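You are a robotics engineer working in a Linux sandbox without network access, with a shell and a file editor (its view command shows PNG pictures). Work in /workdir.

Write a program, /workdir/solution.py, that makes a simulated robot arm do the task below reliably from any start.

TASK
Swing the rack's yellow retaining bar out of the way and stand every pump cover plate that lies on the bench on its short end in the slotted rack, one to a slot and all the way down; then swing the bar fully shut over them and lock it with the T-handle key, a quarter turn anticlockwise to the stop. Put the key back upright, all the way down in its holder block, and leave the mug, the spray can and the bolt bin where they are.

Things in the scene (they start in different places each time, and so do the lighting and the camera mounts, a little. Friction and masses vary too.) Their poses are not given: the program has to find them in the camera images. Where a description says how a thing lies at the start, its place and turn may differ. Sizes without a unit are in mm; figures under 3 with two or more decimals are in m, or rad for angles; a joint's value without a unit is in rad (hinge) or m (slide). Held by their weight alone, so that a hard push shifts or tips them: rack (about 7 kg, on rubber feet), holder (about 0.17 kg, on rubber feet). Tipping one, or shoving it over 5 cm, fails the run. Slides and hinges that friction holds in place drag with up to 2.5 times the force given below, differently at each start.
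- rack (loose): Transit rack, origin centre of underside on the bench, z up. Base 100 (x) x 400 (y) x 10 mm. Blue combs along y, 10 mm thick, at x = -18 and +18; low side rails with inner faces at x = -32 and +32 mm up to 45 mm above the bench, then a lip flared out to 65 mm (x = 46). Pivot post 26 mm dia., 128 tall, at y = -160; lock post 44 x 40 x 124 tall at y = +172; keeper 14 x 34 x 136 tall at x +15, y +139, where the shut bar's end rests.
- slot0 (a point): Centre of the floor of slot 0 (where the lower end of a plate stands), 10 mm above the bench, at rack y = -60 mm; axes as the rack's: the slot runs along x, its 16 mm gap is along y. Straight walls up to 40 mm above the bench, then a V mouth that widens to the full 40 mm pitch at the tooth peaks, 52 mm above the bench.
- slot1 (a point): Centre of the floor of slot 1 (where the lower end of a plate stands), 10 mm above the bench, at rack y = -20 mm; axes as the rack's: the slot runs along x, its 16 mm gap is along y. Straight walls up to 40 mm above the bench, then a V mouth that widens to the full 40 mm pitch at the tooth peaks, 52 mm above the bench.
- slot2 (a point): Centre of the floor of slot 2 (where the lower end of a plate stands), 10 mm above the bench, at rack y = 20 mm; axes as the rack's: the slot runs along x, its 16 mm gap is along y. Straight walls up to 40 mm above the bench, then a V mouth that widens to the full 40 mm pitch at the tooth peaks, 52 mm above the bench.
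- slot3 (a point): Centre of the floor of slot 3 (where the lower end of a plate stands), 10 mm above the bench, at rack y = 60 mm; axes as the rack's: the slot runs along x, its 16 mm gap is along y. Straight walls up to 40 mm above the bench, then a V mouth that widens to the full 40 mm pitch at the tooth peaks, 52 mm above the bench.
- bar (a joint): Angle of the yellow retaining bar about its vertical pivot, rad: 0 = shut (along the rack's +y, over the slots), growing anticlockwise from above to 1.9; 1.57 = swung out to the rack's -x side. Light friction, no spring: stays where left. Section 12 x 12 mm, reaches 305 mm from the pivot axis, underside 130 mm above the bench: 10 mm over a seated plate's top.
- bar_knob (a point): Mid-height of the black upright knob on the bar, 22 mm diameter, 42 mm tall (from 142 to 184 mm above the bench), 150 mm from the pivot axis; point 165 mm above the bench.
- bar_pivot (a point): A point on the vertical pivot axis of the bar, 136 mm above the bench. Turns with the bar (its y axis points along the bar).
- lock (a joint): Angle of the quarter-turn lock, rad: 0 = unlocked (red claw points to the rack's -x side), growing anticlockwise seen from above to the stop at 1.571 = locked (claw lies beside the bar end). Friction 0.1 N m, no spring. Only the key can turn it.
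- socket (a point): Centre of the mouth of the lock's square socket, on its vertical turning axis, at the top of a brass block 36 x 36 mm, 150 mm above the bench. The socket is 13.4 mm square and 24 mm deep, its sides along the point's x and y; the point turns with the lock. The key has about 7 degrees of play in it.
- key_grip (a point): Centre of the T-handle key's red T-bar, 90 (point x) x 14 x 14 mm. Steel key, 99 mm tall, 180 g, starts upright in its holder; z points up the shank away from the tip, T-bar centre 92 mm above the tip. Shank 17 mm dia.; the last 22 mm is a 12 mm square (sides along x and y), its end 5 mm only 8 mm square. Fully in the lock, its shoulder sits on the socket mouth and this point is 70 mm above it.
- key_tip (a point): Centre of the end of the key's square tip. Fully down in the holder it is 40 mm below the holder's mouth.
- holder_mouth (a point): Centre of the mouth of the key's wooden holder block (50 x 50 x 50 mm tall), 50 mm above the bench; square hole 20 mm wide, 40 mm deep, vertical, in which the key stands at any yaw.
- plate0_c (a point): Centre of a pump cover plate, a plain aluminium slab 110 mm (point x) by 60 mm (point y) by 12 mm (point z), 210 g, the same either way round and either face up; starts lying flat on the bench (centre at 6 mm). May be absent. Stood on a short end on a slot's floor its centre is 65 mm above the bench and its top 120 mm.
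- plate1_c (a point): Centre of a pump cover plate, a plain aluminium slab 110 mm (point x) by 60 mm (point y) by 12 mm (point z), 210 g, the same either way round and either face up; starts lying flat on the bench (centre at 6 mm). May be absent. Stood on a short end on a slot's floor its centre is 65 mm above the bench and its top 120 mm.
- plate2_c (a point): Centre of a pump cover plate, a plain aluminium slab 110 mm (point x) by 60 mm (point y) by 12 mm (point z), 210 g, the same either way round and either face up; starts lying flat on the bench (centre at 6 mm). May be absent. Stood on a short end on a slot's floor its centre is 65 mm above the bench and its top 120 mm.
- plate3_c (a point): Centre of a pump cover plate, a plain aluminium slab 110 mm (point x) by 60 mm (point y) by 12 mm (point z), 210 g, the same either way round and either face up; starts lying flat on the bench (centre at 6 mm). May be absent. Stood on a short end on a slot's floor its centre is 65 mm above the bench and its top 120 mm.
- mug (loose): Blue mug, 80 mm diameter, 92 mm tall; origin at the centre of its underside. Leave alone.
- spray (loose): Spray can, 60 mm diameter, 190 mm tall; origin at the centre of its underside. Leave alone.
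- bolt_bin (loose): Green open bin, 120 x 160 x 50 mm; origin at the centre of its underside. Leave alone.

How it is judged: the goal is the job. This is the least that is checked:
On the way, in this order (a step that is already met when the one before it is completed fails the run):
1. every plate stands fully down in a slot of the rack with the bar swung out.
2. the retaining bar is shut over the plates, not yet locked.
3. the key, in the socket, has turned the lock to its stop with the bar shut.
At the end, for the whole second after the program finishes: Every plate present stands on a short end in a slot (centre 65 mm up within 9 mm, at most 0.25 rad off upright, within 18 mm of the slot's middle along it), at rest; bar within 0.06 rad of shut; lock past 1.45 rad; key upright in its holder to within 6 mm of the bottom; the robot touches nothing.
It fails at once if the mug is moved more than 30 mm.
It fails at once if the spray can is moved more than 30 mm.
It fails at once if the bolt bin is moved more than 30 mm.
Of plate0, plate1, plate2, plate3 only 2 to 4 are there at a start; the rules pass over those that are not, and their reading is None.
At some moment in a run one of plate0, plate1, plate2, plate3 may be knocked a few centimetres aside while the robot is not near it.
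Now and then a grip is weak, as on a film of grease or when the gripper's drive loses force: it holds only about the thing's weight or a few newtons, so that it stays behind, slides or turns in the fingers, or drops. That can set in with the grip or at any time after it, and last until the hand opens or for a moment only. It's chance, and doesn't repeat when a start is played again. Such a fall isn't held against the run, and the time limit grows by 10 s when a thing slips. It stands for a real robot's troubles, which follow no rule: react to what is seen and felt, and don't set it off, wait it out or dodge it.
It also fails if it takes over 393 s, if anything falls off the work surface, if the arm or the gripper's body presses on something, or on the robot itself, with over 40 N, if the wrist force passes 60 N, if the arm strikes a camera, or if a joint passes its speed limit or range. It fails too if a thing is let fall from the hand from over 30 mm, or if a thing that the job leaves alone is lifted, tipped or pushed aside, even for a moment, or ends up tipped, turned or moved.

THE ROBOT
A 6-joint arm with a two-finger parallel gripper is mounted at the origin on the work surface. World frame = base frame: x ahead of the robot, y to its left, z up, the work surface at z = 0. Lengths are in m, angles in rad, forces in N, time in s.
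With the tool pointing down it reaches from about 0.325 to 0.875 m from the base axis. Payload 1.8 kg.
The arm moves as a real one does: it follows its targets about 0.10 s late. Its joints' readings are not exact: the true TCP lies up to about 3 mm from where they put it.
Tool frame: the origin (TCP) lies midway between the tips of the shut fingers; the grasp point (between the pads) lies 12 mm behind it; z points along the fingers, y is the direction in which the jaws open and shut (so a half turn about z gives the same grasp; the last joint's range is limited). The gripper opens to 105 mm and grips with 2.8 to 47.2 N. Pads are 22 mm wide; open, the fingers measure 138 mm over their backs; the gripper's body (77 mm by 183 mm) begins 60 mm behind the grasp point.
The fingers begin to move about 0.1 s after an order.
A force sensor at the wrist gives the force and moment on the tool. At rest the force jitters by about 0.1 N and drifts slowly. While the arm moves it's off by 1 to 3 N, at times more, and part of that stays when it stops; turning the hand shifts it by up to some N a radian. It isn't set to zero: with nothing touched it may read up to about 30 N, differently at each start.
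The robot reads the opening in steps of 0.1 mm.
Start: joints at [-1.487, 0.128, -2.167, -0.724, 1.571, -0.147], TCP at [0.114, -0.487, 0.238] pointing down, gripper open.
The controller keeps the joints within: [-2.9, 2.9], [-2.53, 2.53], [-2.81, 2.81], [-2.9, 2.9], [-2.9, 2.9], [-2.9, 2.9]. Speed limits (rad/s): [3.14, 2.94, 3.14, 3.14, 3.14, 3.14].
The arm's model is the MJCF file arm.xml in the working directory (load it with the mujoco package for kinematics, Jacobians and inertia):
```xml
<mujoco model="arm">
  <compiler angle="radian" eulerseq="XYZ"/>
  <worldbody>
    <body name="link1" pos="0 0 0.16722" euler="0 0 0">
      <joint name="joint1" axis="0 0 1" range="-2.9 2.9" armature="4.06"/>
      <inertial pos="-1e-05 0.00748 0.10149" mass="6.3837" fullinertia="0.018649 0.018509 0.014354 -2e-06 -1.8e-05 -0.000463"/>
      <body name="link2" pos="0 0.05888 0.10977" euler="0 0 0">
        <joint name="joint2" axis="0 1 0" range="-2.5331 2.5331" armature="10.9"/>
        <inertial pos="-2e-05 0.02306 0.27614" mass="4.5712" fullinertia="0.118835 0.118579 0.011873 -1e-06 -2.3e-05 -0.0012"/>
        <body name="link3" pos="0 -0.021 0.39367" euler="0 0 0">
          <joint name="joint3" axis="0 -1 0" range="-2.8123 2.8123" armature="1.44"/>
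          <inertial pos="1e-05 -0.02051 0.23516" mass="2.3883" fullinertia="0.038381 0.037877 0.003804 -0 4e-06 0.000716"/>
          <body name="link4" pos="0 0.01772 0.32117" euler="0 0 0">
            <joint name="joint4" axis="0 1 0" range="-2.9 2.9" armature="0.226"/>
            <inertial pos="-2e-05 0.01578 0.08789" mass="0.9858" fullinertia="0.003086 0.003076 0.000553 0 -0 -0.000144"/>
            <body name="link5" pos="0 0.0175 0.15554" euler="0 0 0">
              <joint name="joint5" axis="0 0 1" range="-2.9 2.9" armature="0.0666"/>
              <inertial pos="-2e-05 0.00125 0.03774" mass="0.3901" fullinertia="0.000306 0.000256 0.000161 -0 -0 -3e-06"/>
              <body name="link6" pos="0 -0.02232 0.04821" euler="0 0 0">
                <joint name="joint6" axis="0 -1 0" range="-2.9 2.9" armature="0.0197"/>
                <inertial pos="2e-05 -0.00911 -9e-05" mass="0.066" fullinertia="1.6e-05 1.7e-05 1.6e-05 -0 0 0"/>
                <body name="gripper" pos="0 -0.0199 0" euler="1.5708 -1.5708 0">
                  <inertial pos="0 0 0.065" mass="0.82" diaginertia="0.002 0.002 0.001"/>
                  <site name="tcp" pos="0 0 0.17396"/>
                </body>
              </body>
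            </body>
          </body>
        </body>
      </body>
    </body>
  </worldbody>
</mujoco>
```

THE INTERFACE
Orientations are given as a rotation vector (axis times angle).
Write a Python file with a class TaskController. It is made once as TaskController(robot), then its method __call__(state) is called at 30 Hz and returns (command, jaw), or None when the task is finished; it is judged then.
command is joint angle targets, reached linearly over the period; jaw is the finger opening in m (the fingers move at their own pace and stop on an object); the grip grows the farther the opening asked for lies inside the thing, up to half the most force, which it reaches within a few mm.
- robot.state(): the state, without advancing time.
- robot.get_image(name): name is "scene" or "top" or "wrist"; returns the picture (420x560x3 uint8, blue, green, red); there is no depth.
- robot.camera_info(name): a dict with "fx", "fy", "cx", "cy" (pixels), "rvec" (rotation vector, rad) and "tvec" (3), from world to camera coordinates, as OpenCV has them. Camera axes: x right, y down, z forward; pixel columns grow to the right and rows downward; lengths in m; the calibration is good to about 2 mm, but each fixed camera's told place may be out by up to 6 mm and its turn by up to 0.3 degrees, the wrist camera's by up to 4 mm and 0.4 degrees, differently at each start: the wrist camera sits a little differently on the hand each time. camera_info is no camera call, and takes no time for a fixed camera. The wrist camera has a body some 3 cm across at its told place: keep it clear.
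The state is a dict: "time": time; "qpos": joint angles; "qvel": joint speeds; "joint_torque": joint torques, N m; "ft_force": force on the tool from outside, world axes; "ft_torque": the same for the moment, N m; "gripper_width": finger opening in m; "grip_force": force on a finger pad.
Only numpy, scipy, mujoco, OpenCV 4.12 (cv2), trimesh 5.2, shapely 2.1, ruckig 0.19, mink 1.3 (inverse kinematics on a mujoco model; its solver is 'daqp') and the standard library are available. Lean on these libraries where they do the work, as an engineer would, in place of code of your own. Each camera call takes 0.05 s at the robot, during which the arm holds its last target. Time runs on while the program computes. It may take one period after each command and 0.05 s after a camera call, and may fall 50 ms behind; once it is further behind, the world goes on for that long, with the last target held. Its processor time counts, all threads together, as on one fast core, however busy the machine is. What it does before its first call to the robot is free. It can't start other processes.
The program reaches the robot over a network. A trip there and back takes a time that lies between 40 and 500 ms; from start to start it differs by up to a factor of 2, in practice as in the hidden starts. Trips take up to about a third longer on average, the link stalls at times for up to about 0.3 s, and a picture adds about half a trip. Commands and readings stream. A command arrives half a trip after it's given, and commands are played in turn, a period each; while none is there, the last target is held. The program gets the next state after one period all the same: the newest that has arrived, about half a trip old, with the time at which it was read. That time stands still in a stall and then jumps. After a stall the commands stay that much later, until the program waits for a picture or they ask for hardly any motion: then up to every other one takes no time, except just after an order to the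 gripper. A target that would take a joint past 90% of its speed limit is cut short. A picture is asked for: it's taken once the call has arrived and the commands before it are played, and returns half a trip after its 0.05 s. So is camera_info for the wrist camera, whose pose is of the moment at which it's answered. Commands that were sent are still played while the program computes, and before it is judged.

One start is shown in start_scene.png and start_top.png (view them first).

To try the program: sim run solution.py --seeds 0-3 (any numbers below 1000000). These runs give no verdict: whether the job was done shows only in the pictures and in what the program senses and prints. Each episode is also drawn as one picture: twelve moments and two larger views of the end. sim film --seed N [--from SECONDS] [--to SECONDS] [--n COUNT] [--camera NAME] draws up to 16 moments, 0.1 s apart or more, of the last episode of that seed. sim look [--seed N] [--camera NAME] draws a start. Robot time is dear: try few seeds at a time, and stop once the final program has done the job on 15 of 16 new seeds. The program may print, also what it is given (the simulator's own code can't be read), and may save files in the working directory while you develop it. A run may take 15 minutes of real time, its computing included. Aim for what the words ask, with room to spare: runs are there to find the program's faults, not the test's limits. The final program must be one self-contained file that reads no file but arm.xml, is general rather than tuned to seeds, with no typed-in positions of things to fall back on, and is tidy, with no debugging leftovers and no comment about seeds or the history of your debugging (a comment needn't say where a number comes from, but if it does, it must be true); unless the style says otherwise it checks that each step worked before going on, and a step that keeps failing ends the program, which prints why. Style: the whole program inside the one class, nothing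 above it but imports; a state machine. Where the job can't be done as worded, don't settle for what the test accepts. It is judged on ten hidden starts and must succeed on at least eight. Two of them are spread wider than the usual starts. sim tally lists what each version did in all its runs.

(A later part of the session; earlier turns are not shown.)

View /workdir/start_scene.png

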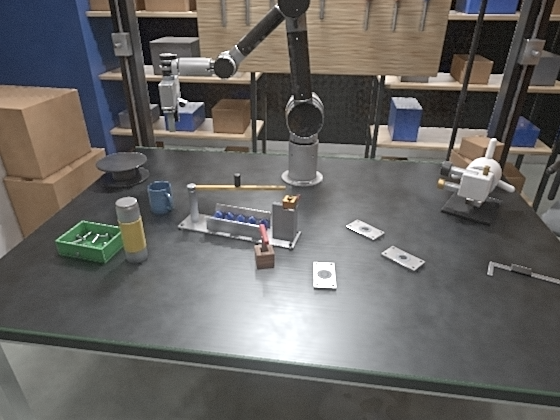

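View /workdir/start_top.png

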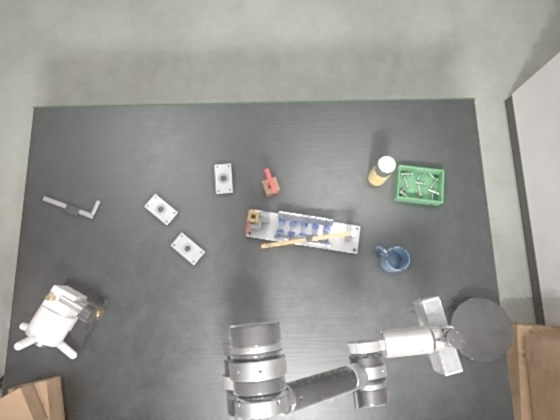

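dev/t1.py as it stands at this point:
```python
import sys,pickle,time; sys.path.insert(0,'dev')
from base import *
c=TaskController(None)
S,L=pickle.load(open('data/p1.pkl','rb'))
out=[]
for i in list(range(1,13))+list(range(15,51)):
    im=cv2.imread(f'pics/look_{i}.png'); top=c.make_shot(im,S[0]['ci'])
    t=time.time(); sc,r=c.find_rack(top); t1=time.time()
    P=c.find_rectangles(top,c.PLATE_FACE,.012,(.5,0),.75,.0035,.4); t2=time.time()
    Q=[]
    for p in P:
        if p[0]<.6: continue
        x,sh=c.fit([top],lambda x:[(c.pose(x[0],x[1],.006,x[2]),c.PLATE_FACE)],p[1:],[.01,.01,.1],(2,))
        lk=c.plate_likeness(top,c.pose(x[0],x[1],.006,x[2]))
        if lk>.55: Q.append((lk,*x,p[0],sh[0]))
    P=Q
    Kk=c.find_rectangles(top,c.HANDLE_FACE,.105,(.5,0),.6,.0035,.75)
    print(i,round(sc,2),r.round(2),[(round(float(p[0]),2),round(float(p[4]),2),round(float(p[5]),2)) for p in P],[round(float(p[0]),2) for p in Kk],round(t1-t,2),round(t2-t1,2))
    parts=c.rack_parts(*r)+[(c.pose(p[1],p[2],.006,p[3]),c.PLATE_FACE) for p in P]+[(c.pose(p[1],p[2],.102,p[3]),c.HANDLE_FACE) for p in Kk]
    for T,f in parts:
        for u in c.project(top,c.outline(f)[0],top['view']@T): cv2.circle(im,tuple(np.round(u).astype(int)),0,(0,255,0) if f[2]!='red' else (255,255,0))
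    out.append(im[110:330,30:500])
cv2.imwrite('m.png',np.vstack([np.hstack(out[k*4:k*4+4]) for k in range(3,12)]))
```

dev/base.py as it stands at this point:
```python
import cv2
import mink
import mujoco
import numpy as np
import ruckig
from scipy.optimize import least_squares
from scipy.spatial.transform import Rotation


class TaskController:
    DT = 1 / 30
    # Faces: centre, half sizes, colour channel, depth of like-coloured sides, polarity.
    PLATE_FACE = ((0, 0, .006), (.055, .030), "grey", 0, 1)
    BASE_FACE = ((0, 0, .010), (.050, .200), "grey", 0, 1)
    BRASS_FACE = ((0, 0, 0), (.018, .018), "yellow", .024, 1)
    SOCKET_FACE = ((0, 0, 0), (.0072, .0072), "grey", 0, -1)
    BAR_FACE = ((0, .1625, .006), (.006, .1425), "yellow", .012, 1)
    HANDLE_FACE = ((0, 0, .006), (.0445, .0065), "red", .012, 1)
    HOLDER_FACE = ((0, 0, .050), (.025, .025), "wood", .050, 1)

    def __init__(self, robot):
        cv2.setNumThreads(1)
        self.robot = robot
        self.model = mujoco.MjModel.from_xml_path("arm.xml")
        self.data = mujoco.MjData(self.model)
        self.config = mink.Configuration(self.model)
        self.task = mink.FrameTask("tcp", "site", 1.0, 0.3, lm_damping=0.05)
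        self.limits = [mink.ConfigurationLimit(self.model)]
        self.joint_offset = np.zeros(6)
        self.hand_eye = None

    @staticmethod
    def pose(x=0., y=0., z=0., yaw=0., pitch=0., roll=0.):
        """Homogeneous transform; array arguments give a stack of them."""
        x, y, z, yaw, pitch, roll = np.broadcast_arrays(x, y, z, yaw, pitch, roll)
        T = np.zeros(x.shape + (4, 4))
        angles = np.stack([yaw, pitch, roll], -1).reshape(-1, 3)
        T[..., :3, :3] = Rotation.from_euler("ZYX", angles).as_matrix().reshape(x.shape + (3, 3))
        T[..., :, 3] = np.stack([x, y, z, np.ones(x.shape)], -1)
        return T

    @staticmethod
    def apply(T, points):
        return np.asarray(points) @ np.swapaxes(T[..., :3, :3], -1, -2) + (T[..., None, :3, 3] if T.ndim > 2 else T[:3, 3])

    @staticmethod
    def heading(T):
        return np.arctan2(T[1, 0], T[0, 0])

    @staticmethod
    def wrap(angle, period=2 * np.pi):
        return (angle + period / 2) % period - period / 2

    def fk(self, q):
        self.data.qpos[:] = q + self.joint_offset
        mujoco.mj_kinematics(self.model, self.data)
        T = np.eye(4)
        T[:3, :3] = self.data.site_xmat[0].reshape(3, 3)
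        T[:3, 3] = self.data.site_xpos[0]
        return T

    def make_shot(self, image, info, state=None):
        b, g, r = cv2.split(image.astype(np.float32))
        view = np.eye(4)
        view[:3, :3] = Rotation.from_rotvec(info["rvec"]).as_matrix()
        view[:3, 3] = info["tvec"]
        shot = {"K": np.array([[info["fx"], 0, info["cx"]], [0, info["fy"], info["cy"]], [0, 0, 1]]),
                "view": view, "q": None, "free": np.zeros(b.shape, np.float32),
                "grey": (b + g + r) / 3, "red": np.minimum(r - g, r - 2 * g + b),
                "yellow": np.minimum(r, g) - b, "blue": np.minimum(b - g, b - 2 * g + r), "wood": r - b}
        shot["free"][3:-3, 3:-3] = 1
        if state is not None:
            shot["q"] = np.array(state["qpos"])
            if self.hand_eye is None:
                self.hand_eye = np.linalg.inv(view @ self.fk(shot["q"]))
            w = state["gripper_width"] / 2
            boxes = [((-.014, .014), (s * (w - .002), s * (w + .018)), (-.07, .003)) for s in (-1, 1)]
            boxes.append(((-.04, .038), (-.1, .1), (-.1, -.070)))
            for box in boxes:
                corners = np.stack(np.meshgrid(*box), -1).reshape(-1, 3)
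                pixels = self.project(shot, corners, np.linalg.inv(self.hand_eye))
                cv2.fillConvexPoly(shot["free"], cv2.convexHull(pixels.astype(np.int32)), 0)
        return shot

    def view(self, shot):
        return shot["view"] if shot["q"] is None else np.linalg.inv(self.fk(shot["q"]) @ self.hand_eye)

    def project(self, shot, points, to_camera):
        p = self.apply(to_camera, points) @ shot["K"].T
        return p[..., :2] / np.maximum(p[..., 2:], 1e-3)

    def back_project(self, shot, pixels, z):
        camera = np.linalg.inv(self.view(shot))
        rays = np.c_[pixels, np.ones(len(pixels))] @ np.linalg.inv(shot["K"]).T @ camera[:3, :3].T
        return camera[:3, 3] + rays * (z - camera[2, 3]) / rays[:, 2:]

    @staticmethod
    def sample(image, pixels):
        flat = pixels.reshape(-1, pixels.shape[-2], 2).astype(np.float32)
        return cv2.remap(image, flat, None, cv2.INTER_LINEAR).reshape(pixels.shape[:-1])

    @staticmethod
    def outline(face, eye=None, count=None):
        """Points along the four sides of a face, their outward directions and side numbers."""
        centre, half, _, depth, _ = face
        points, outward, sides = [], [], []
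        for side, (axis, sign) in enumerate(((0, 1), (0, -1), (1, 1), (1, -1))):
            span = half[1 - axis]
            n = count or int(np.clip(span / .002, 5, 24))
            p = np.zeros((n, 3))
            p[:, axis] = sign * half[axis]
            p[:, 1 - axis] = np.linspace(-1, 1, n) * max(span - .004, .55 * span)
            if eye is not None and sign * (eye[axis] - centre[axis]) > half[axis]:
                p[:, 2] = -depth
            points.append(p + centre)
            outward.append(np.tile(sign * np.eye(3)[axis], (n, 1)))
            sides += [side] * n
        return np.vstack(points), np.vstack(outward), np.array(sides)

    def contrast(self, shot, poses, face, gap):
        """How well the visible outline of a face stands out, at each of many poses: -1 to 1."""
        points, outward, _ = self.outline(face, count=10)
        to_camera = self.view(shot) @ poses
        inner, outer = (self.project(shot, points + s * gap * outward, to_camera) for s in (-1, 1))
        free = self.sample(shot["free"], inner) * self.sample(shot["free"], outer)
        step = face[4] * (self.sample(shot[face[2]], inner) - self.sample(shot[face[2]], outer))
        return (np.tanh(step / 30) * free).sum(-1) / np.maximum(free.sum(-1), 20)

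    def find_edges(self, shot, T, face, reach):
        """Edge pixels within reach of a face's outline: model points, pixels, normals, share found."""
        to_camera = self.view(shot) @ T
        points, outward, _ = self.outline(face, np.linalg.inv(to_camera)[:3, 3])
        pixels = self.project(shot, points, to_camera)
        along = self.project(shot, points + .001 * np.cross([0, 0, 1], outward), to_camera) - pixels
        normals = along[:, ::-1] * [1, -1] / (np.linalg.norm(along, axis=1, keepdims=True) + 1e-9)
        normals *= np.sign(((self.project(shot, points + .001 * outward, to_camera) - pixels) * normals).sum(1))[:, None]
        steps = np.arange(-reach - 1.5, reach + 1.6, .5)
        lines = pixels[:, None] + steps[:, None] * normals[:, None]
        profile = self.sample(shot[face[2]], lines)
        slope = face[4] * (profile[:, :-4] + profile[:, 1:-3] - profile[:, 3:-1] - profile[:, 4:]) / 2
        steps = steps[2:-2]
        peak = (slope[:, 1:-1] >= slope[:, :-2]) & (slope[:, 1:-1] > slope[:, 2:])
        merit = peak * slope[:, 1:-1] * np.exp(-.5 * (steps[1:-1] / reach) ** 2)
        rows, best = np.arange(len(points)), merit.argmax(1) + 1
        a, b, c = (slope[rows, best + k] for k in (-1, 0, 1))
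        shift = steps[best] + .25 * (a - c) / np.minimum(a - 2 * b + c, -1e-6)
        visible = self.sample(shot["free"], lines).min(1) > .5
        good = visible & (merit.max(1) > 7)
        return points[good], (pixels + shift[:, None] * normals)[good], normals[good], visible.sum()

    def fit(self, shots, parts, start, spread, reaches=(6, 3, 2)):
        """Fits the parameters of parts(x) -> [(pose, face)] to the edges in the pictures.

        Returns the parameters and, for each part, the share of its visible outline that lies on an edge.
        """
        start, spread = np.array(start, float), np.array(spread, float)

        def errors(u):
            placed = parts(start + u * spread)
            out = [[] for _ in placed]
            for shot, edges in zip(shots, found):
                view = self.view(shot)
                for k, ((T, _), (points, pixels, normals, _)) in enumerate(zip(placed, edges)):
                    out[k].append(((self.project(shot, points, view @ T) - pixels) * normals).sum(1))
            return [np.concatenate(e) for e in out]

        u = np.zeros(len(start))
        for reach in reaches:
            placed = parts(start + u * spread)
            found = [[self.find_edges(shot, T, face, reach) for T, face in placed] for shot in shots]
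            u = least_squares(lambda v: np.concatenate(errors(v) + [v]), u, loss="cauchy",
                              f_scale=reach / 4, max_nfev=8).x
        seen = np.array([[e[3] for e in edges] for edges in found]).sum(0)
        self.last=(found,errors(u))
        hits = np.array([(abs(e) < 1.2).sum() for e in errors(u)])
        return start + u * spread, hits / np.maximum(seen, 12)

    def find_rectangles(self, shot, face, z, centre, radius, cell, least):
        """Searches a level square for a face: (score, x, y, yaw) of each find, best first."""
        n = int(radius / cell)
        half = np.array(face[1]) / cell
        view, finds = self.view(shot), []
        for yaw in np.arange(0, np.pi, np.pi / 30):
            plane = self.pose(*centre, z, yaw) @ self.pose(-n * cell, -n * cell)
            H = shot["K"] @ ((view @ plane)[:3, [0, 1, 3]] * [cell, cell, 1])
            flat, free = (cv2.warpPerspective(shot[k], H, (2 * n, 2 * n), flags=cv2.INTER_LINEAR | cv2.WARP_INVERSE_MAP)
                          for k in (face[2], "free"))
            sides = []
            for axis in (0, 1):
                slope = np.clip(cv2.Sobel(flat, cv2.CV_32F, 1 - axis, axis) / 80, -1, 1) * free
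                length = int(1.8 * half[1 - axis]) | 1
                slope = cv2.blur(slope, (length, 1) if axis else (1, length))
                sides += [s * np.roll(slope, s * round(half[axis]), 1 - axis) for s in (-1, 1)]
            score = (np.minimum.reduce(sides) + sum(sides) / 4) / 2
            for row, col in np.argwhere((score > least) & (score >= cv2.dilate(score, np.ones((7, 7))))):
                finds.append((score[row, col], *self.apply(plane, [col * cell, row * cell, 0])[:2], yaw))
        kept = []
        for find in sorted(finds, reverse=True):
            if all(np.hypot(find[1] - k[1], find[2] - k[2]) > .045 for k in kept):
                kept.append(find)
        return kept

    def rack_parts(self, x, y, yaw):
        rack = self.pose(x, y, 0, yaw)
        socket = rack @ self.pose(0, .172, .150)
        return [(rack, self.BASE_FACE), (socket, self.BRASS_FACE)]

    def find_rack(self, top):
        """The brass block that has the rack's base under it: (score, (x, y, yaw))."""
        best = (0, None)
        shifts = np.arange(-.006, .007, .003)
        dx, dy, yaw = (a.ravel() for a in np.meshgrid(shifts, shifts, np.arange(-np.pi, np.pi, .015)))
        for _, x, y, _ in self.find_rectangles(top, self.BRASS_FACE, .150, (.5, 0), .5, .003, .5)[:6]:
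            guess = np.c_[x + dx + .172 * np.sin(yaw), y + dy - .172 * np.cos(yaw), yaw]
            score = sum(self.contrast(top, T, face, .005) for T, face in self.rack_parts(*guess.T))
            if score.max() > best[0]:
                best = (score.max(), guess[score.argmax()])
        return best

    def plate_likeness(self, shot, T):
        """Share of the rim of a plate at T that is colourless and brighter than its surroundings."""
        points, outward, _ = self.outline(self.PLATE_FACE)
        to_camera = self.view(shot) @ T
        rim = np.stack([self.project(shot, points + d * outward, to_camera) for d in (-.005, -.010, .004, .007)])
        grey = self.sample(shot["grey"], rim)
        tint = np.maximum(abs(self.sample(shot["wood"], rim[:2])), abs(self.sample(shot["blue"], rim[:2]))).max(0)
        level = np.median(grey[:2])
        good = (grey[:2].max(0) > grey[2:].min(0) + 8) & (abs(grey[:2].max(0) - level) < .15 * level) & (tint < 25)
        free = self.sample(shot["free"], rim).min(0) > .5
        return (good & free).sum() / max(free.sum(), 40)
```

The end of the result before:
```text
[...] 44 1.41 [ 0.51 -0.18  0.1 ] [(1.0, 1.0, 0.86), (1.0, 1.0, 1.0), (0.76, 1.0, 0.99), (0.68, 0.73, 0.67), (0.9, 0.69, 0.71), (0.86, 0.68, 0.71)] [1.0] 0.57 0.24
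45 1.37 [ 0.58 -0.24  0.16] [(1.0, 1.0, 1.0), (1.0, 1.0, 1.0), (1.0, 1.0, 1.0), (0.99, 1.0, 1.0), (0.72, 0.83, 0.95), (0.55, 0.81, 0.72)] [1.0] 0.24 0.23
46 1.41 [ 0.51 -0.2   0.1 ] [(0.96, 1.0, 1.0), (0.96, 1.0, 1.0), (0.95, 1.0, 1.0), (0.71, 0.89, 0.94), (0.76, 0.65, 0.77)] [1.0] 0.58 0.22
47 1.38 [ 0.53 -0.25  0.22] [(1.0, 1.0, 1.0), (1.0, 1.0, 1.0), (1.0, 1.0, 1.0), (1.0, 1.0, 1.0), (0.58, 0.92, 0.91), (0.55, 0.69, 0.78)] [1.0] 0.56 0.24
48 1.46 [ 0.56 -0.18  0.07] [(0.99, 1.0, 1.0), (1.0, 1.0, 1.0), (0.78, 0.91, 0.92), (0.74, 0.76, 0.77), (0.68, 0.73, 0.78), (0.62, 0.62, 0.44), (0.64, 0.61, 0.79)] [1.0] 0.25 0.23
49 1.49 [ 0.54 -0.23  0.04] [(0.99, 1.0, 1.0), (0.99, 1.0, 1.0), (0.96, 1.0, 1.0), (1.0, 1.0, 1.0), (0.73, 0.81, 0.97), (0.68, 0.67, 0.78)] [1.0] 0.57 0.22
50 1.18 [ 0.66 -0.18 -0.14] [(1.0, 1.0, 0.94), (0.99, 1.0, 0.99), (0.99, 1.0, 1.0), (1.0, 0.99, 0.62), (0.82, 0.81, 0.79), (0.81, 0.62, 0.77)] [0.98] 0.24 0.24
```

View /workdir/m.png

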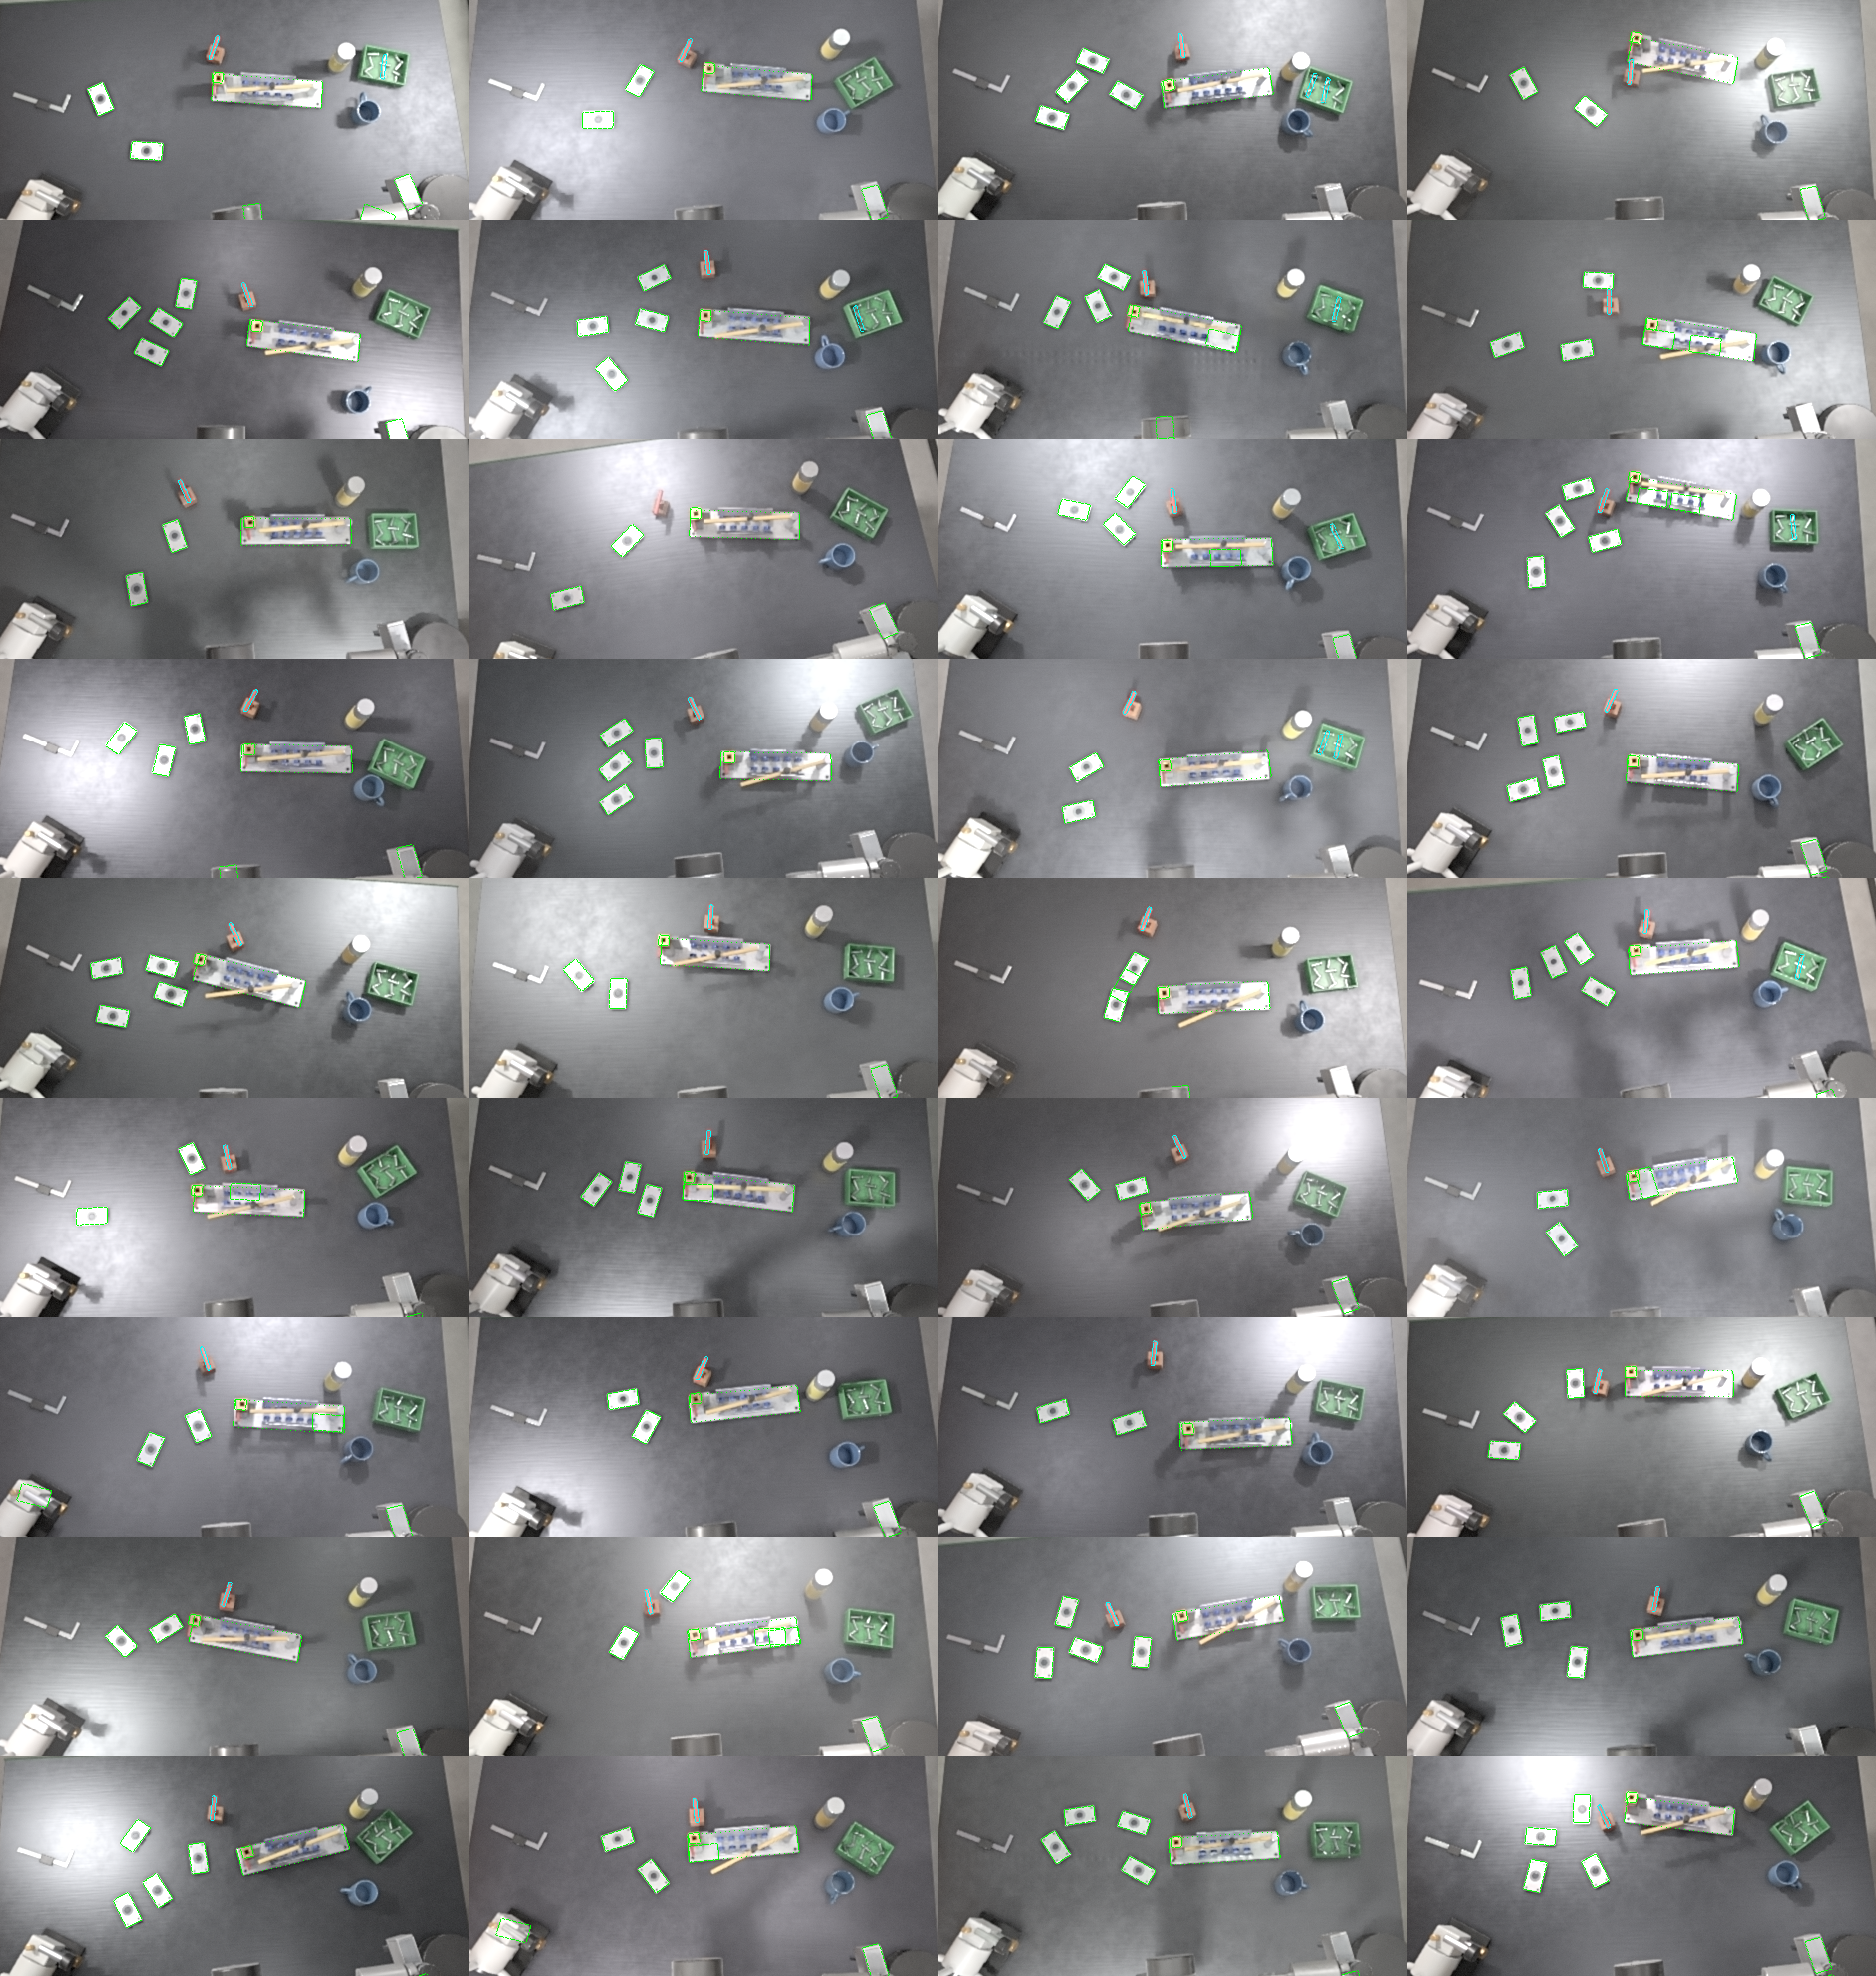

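```bash
cd /workdir; sed -i 's/"red": np.minimum(r - g, r - 2 \* g + b)/"red": np.minimum(r - g, r - 2 * g + b).clip(0)/' dev/base.py; cat > dev/t2.py <<'E'
import sys,pickle,time; sys.path.insert(0,'dev')
from base import *
np.set_printoptions(precision=2,suppress=True,linewidth=170)
c=TaskController(None)
S,L=pickle.load(open('data/p1.pkl','rb'))
top=c.make_shot(S[0]['im'],S[0]['ci']); sc,r=c.find_rack(top)
P=[p for p in c.find_rectangles(top,c.PLATE_FACE,.012,(.5,.3),.3,.0035,.9)]
k=c.find_rectangles(top,c.HANDLE_FACE,.105,(.5,0),.6,.0035,.6)[0]
W=[c.make_shot(s['im'],s['ci'],s['st']) for s in S[3:11]]
H0=c.hand_eye.copy(); K0=W[0]['K'].copy()
def parts(x):
    c.hand_eye=H0@c.pose(*x[:6]); c.joint_offset=x[6:12]
    for w in W: w['K']=K0+np.array([[x[12],0,x[13]],[0,x[12],x[14]],[0,0,0]])
    rack=c.pose(x[15],x[16],0,x[17]); so=rack@c.pose(x[18],.172+x[19],.15+x[20],x[21])
    return [(rack,c.BASE_FACE),(so,c.BRASS_FACE),(so,c.SOCKET_FACE),(c.pose(*x[22:26]),c.HANDLE_FACE)]+[(c.pose(x[26+3*i],x[27+3*i],.006,x[28+3*i]),c.PLATE_FACE) for i in range(len(P))]
for he,jo,kk in[(1e-6,1e-6,1e-6),(1,1e-6,1e-6),(1,1,1e-6),(1,1,1)]:
    x0=np.r_[np.zeros(15),r,0,0,0,0,k[1],k[2],.102,k[3],np.ravel([p[1:] for p in P])]
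    sp=np.r_[np.r_[[.003]*3,[.005]*3]*he,np.ones(6)*.003*jo,np.ones(3)*2*kk,.02,.02,.1,.002,.002,.002,.05,.02,.02,.003,.1,[.02,.02,.1]*len(P)]
    t=time.time(); x,sh=c.fit(W,parts,x0,sp,(10,6,3,2,2))
    print('t',time.time()-t,'he',x[:6]*1e3,'jo',x[6:12]*1e3,'K',x[12:15],'rack',x[15:18]*1e3,'sock',x[18:22]*1e3,'key',x[22:26]*1e3,sh)
    print(' med',np.array([np.median(e) for e in c.last[1]]),'mad',np.array([np.median(abs(e-np.median(e))) for e in c.last[1]]))
out=[]
for w,s,f in zip(W,S[3:11],c.last[0]):
    im=cv2.resize(s['im'],None,fx=1.5,fy=1.5); im[cv2.resize(w['free'],None,fx=1.5,fy=1.5)<.5]//=2
    for e in f:
        for u in e[1]: cv2.circle(im,tuple(np.round(u*1.5+.25).astype(int)),1,(0,255,0))
    out.append(im)
cv2.imwrite('m.png',np.vstack([np.hstack(out[k*2:k*2+2]) for k in range(3)]))
E
OMP_NUM_THREADS=1 python dev/t2.py
```

View /workdir/m.png

```text
t 2.324690341949463 he [0. 0. 0. 0. 0. 0.] jo [ 0. -0. -0.  0. -0.  0.] K [-0. -0.  0.] rack [ 545.35 -232.61 -186.31] sock [ 0.18  0.57  1.87 62.62] key [701.89  44.72 104.87 108.68] [0.53 0.66 0.6  0.5  0.7  0.66 0.7  1.  ]
 med [ 0.11 -0.29 -0.53  0.03 -0.07  0.02 -0.31 -0.01] mad [0.54 0.47 0.56 0.43 0.59 0.35 0.44 0.04]
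t 2.157686948776245 he [-4.67 -2.2   0.57  4.57  8.67  2.17] jo [-0. -0.  0. -0. -0. -0.] K [0. 0. 0.] rack [ 547.7  -231.48 -186.83] sock [ 0.22  0.49  1.66 54.59] key [704.23  46.78 102.77 108.76] [0.72 0.77 0.77 0.88 1.   1.   0.83 1.  ]
 med [ 0.11  0.03 -0.64  0.31 -0.18 -0.24 -0.18 -0.  ] mad [0.26 0.37 0.34 0.34 0.2  0.21 0.35 0.05]
t 2.0693063735961914 he [-3.32 -3.21 -2.11  6.82  4.9  -2.61] jo [ 0.01  3.61 -6.07 -8.69 -4.76  0.15] K [-0.  0.  0.] rack [ 545.5  -233.52 -190.67] sock [ 0.62  0.58  1.34 60.14] key [703.49  44.73 101.76 106.17] [0.71 0.76 0.85 0.9  1.   1.   0.92 1.  ]
 med [ 0.08  0.17 -0.79  0.34 -0.13 -0.19 -0.23 -0.01] mad [0.2  0.26 0.27 0.29 0.15 0.17 0.36 0.06]
t 2.212846040725708 he [-3.93 -4.59  0.61  6.83  5.36 -6.49] jo [  0.01   3.7   -8.8  -12.73  -4.75   0.16] K [-2.63 -0.38  0.01] rack [ 545.7  -233.59 -190.15] sock [ 0.58  0.64  0.42 62.52] key [703.55  44.76 100.34 107.88] [0.71 0.76 0.78 0.9  1.   1.   0.97 1.  ]
 med [ 0.06  0.25 -0.65  0.33 -0.13 -0.17 -0.25 -0.  ] mad [0.19 0.32 0.41 0.26 0.15 0.17 0.36 0.05]
```

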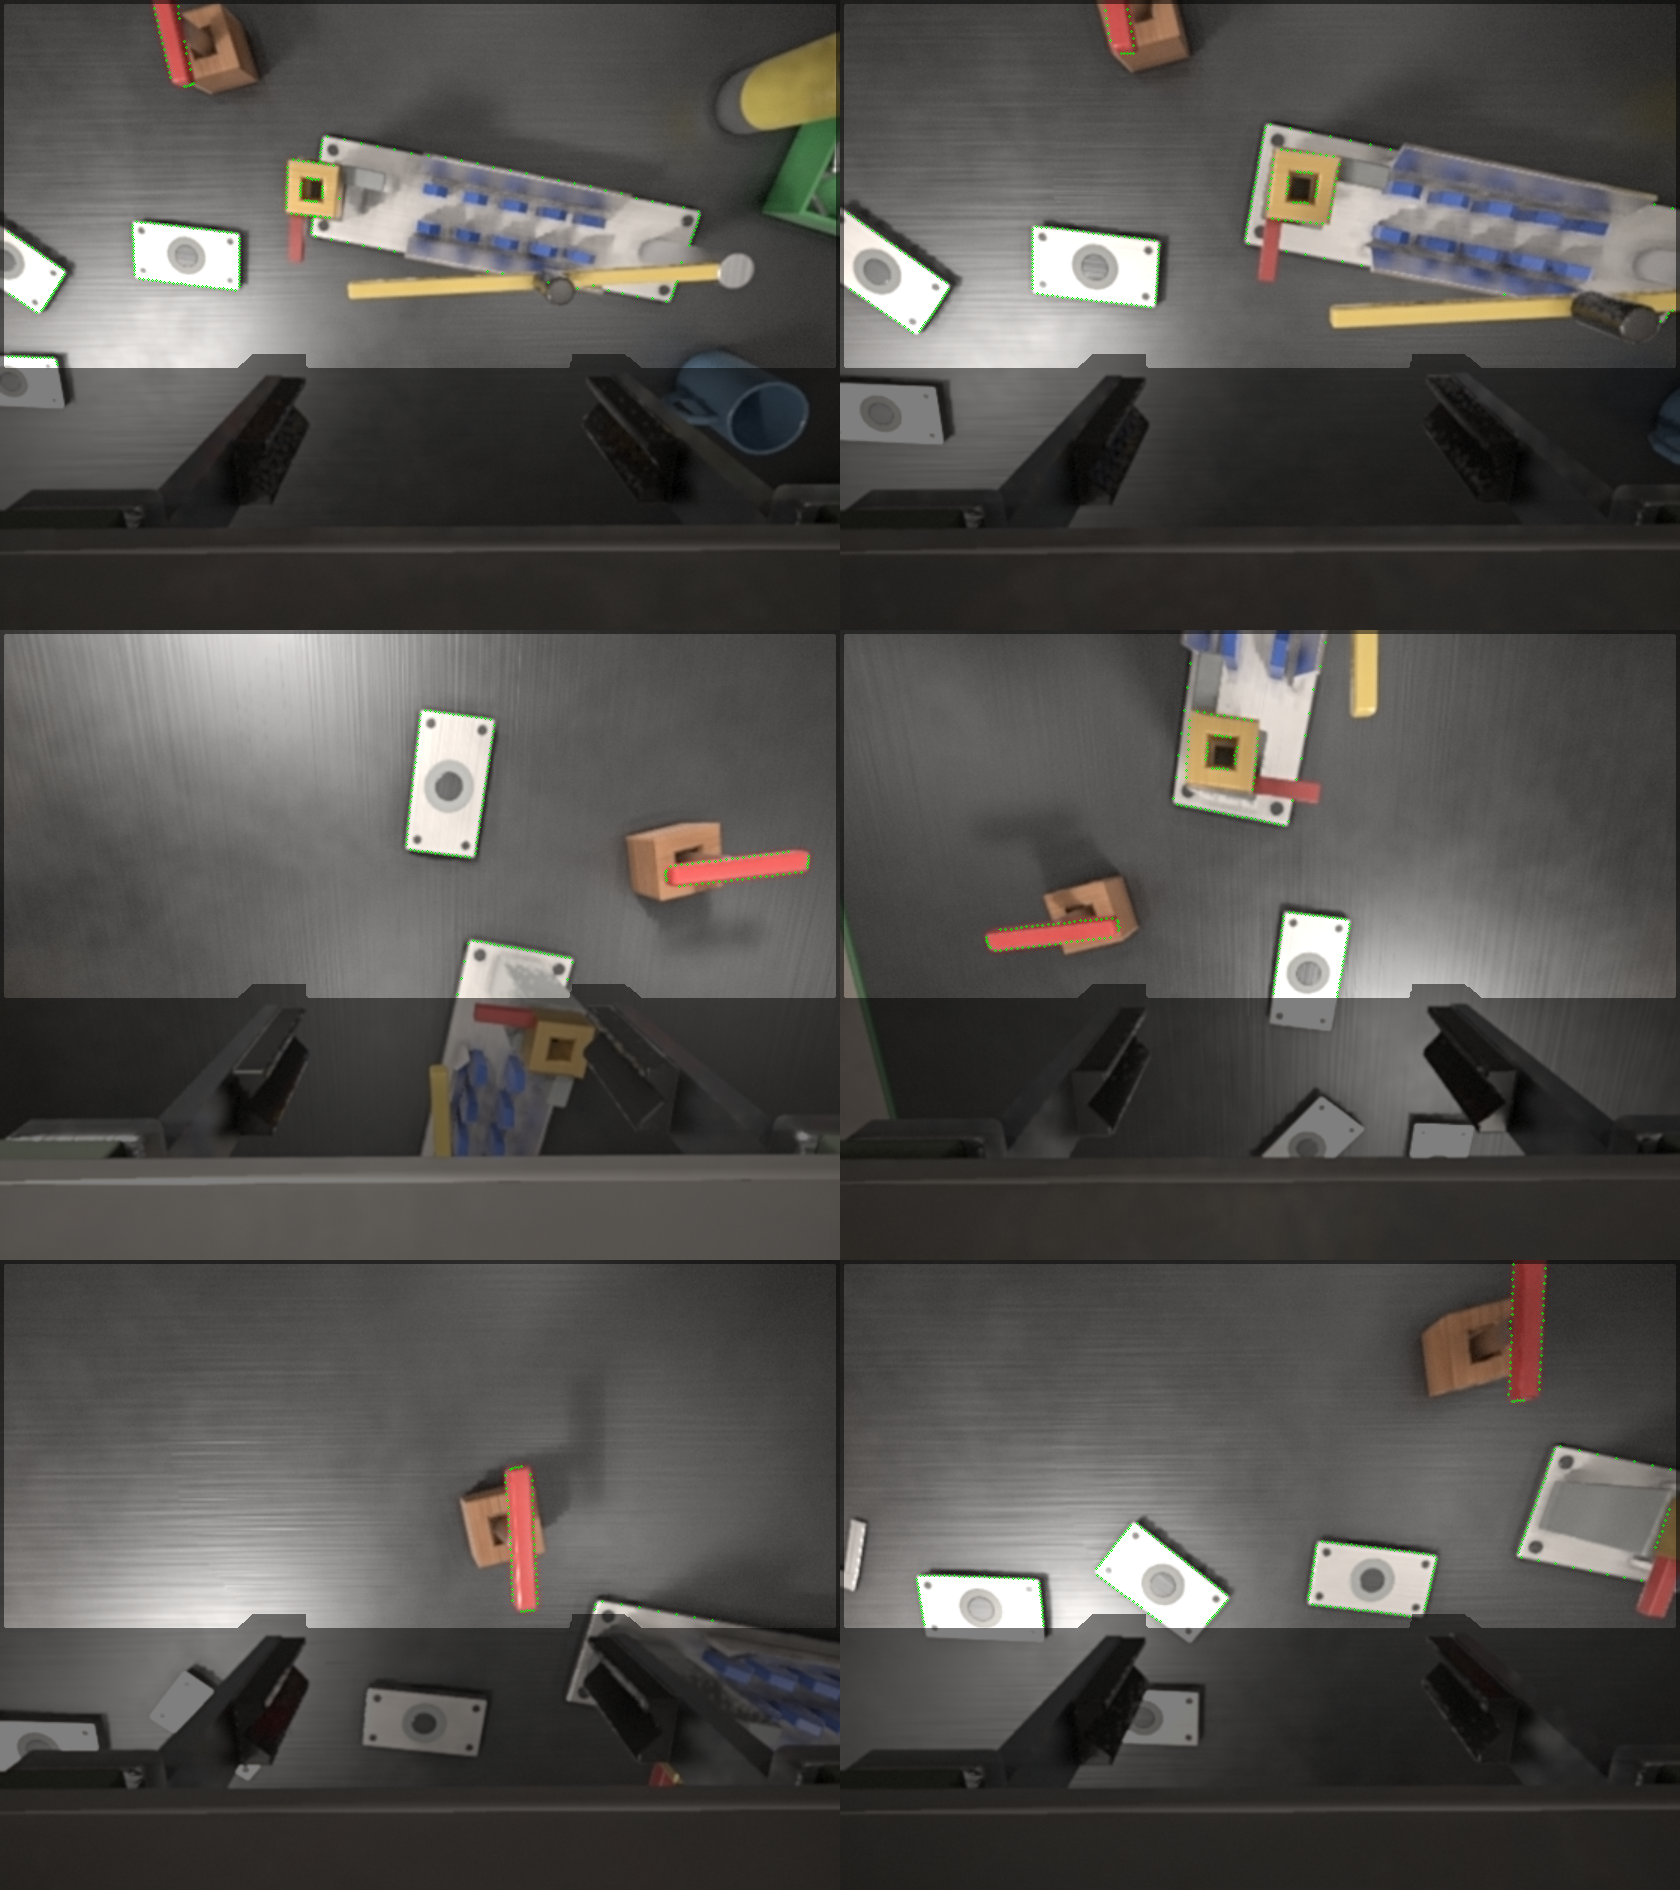

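```bash
cd /workdir; python - <<'E'
s=open('dev/base.py').read()
s=s.replace("boxes.append(((-.04, .038), (-.1, .1), (-.1, -.070)))","boxes += [((-.04, .041), (-.1, .1), (-.13, -.112)), ((-.02, .016), (-.1, .1), (-.11, -.072))]")
s+='''
    def ik(self, T, seed, steps=40):
        """Joint readings that put the TCP at T, or None."""
        self.config.update(np.clip(seed + self.joint_offset, *(self.model.jnt_range.T * .99)))
        self.task.set_target(mink.SE3.from_matrix(T))
        for _ in range(steps):
            if np.linalg.norm(self.task.compute_error(self.config)) < 2e-5:
                return self.config.q - self.joint_offset
            step = mink.solve_ik(self.config, [self.task], 1., "daqp", limits=self.limits)
            self.config.integrate_inplace(step, min(1., .5 / (abs(step).max() + 1e-9)))
        return None

    def reach(self, T):
        """Elbow-up joint angles for T with the wrist pointing outward, or None."""
        azimuth = np.arctan2(T[1, 3], T[0, 3])
        yaw = np.arctan2(-T[0, 1], T[1, 1]) if False else np.arctan2(T[0, 1], -T[1, 1])
        seed = np.array([azimuth - .1, .3, -1.9, -.6, np.pi / 2, np.clip(self.wrap(azimuth - .1 - yaw), -2.6, 2.6)])
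        return self.ik(T, seed)

    def tool(self, point, yaw, tilt=0.):
        """TCP pose with the camera side facing yaw and the fingers swung toward that side by tilt."""
        return self.pose(*point, yaw, -tilt, np.pi)

    def profile(self, start, end, speed, accel):
        n = len(start)
        goal = ruckig.InputParameter(n)
        goal.current_position, goal.target_position = list(start), list(end)
        goal.max_velocity, goal.max_acceleration, goal.max_jerk = [speed] * n, [accel] * n, [6 * accel] * n
        goal.synchronization = ruckig.Synchronization.Phase
        path = ruckig.Trajectory(n)
        ruckig.Ruckig(n).calculate(goal, path)
        ticks = max(1, int(np.ceil(path.duration / self.DT)))
        return [np.array(path.at_time(t)[0]) for t in np.linspace(0, path.duration, ticks + 1)[1:]]

    def move_joints(self, q, speed=1.3):
        for self.q in self.profile(self.q, q, speed, 2 * speed):
            yield

    def hold(self, seconds):
        for _ in range(round(seconds / self.DT)):
            yield

    def settle(self, seconds=.25):
        yield from self.hold(seconds)
        self.robot.camera_info("wrist")
        self.state = self.robot.state()

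    def line(self, T, speed):
        start = self.fk(self.q)
        turn = Rotation.from_matrix(start[:3, :3].T @ T[:3, :3]).as_rotvec()
        length = max(np.linalg.norm(T[:3, 3] - start[:3, 3]), .15 * np.linalg.norm(turn), 1e-6)
        for u in self.profile([0], [length], speed, .5):
            u = u[0] / length
            X = np.eye(4); X[:3, :3] = start[:3, :3] @ Rotation.from_rotvec(u * turn).as_matrix(); X[:3, 3] = start[:3, 3] + u * (T[:3, 3] - start[:3, 3])
            self.q = self.ik(X, self.q)
            yield
'''
open('dev/base.py','w').write(s)
E
cat dev/base.py > dev/probe2.py; cat >> dev/probe2.py <<'E'

    def look(s,name='wrist',tag=''):
        yield from s.hold(.4)
        im=s.robot.get_image(name); st=s.robot.state()
        if name not in s.ci: s.ci[name]=s.robot.camera_info(name)
        s.S.append(dict(name=name,im=im,ci=s.ci[name],st=st,q=s.q.copy(),tag=tag))
        return s.make_shot(im,s.ci[name],st if name=='wrist' else None)
    def aim(s,target,yaw,dist,tilt=0):
        T=s.tool((0,0,0),yaw,tilt); p=s.hand_eye[:3,3]+[-.02,0,dist]
        T[:3,3]=target-T[:3,:3]@p; return T
    def F(s):
        yield from s.settle(.4)
        return s.state['ft_force'].copy()
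    def touch(s,T,n):
        f0=yield from s.F()
        for i in range(n):
            X=s.pose(0,0,-.0005*(i+1))@T
            yield from s.line(X,.01); f=(yield from s.F())-f0
            print('  cmd z',round(X[2,3]*1e3,2),'act',round(s.fk(s.state['qpos'])[2,3]*1e3,2),f.round(2))
            if f[2]>12: break
        for i in range(3):
            f=(yield from s.F())-f0; print('   hold',f.round(2))
        return X
    def run(s):
        import pickle
        c=s; s.q=np.array(s.state['qpos']); s.jaw=.105
        top=yield from s.look('top'); yield from s.look()
        sc,r=c.find_rack(top); R=s.pose(r[0],r[1],0,r[2])
        P=c.find_rectangles(top,c.PLATE_FACE,.012,(.5,.3),.3,.0035,.9)
        k=c.find_rectangles(top,c.HANDLE_FACE,.105,(.5,0),.6,.0035,.6)[0]
        yield from s.line(s.pose(0,0,.09)@s.fk(s.q),.2)
        so=s.apply(R,[0,.172,.15]); mid=s.apply(R,[0,0,.05]); y=r[2]; W=[]
        for T in [s.aim(mid,y,.43),s.aim(mid,y-1.57,.36,-.0),s.aim(so,y-1.57,.22),s.aim(mid,y-1.57,.33,-.52),s.aim(so,y,.22),s.aim(so,y+1.57,.22),s.aim(mid,y+1.57,.33,-.52),
                  s.aim([k[1],k[2],.1],y+1.57,.25),s.aim([k[1],k[2],.1],y,.22)]+[s.aim([p[1],p[2],.01],0,.33) for p in P[:2]]:
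            yield from s.move_joints(s.reach(T)); W.append((yield from s.look(tag='cal')))
        H0=c.hand_eye.copy()
        def parts(x):
            c.hand_eye=H0@c.pose(*x[:6]); c.joint_offset=x[6:12]
            rack=c.pose(x[12],x[13],0,x[14]); so=rack@c.pose(0,.172,.15,x[15])
            return [(rack,c.BASE_FACE),(so,c.BRASS_FACE),(so,c.SOCKET_FACE)]+[(c.pose(x[16+3*i],x[17+3*i],.006,x[18+3*i]),c.PLATE_FACE) for i in range(len(P))]
        x0=np.r_[np.zeros(12),r,0,np.ravel([p[1:] for p in P])]
        sp=np.r_[[.003]*3,[.005]*3,np.ones(6)*.002,.02,.02,.1,.05,[.02,.02,.1]*len(P)]
        x,sh=c.fit(W,parts,x0,sp,(10,5,2)); parts(x); print((x[:12]*1e3).round(1),sh.round(2))
        p=min(x[16:].reshape(-1,3),key=lambda p:abs(p[1]-.1)); print(p)
        yield from s.move_joints(s.reach(s.tool((.42,.05,.22),0))); s.jaw=.0
        T=s.tool((.42,.05,.005),0); yield from s.line(T,.15); yield from s.touch(T,20)
        yield from s.line(s.tool((.42,.05,.15),0),.15); s.jaw=.085
        yaw=-np.pi/2+s.wrap(p[2]+np.pi/2,np.pi); a=np.radians(58)
        def grasp(h): return s.pose(p[0],p[1],0,yaw)@s.tool((-.038,0,h+.012*np.cos(a)+.011*np.sin(a)),0,a)@s.pose(0,0,.012)
        yield from s.move_joints(s.reach(grasp(.18))); yield from s.line(grasp(.05),.15); yield from s.look(tag='pre')
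        yield from s.line(grasp(.004),.05); X=yield from s.touch(grasp(.004),16)
        G=s.pose(0,0,.0025)@X; yield from s.line(G,.02); f0=yield from s.F(); m0=s.state['ft_torque']
        yield from s.look(tag='open')
        for s.jaw in(.064,.061,.060,.059,.058,.057,.055,.05,.03,0):
            f=(yield from s.F())-f0; print('jaw',s.jaw,s.state['gripper_width'],round(s.state['grip_force'],1),f.round(1))
        yield from s.look(tag='shut')
        yield from s.line(s.pose(0,0,.03)@G,.05); yield from s.look(tag='lift'); print(s.state['ft_force']-f0,s.state['ft_torque']-m0)
        yield from s.line(s.pose(0,0,.2)@G,.15); yield from s.look(tag='up')
        U=s.tool((.45,.1,.22),np.pi/2+y,a-np.pi/2); q0=s.q.copy()
        yield from s.move_joints(s.reach(U),1.); yield from s.look(tag='upright'); yield from s.look('scene')
        yield from s.move_joints(q0,1.); yield from s.line(s.pose(0,0,.01)@G,.15); yield from s.look(tag='back');yield from s.line(s.pose(0,0,.001)@G,.02)
        s.jaw=.085; yield from s.hold(1); yield from s.line(s.pose(0,0,.1)@G,.15)
        pickle.dump((s.S,s.log),open('data/p2.pkl','wb'))
    def __call__(s,st):
        s.state=st
        if not hasattr(s,'g'): s.g=s.run(); s.S=[]; s.log=[]; s.ci={}
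        try: next(s.g)
        except StopIteration: return None
        s.log.append((st,s.q.copy(),s.jaw))
        return s.q,s.jaw
E
cat > dev/t3.py <<'E'
import sys,time; sys.path.insert(0,'dev')
from base import *
c=TaskController(None)
for yaw,t in[(0,0),(1.57,0),(-1.57,0),(-1.57,1.),(1.57,-.5),(-1.57,-.5),(2.4,1.),(0,-.5)]:
    t0=time.time(); T=c.tool((.55,.1,.1),yaw,t); q=c.reach(T); print(yaw,t,None if q is None else q.round(2),time.time()-t0,T[:3,0].round(2),T[:3,2].round(2))
E
python dev/t3.py
```

```text
0 0 [ 0.05  0.58 -2.13 -1.13  1.57  0.05] 0.002037525177001953 [1. 0. 0.] [ 0. -0. -1.]
1.57 0 [ 0.05  0.58 -2.13 -1.13  1.57 -1.52] 0.0008869171142578125 [0. 1. 0.] [ 0. -0. -1.]
-1.57 0 [ 0.05  0.58 -2.13 -1.13  1.57  1.62] 0.0007874965667724609 [ 0. -1.  0.] [-0. -0. -1.]
-1.57 1.0 [ 0.36  0.7  -1.84 -0.48  0.66  2.17] 0.0009515285491943359 [ 0.   -0.54  0.84] [ 0.   -0.84 -0.54]
1.57 -0.5 [ 0.23  0.62 -2.03 -0.95  1.09 -1.31] 0.0007665157318115234 [ 0.    0.88 -0.48] [-0.   -0.48 -0.88]
-1.57 -0.5 [-0.14  0.6  -2.16 -1.11  2.07  1.41] 0.0009057521820068359 [ 0.   -0.88 -0.48] [-0.    0.48 -0.88]
2.4 1.0 [-0.14  0.81 -1.33  0.34  2.07 -2.79] 0.0009276866912841797 [-0.4   0.36  0.84] [-0.62  0.57 -0.54]
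0 -0.5 [ 0.04  0.63 -1.64 -0.2   1.59  0.04] 0.0006940364837646484 [ 0.88 -0.   -0.48] [-0.48 -0.   -0.88]
```

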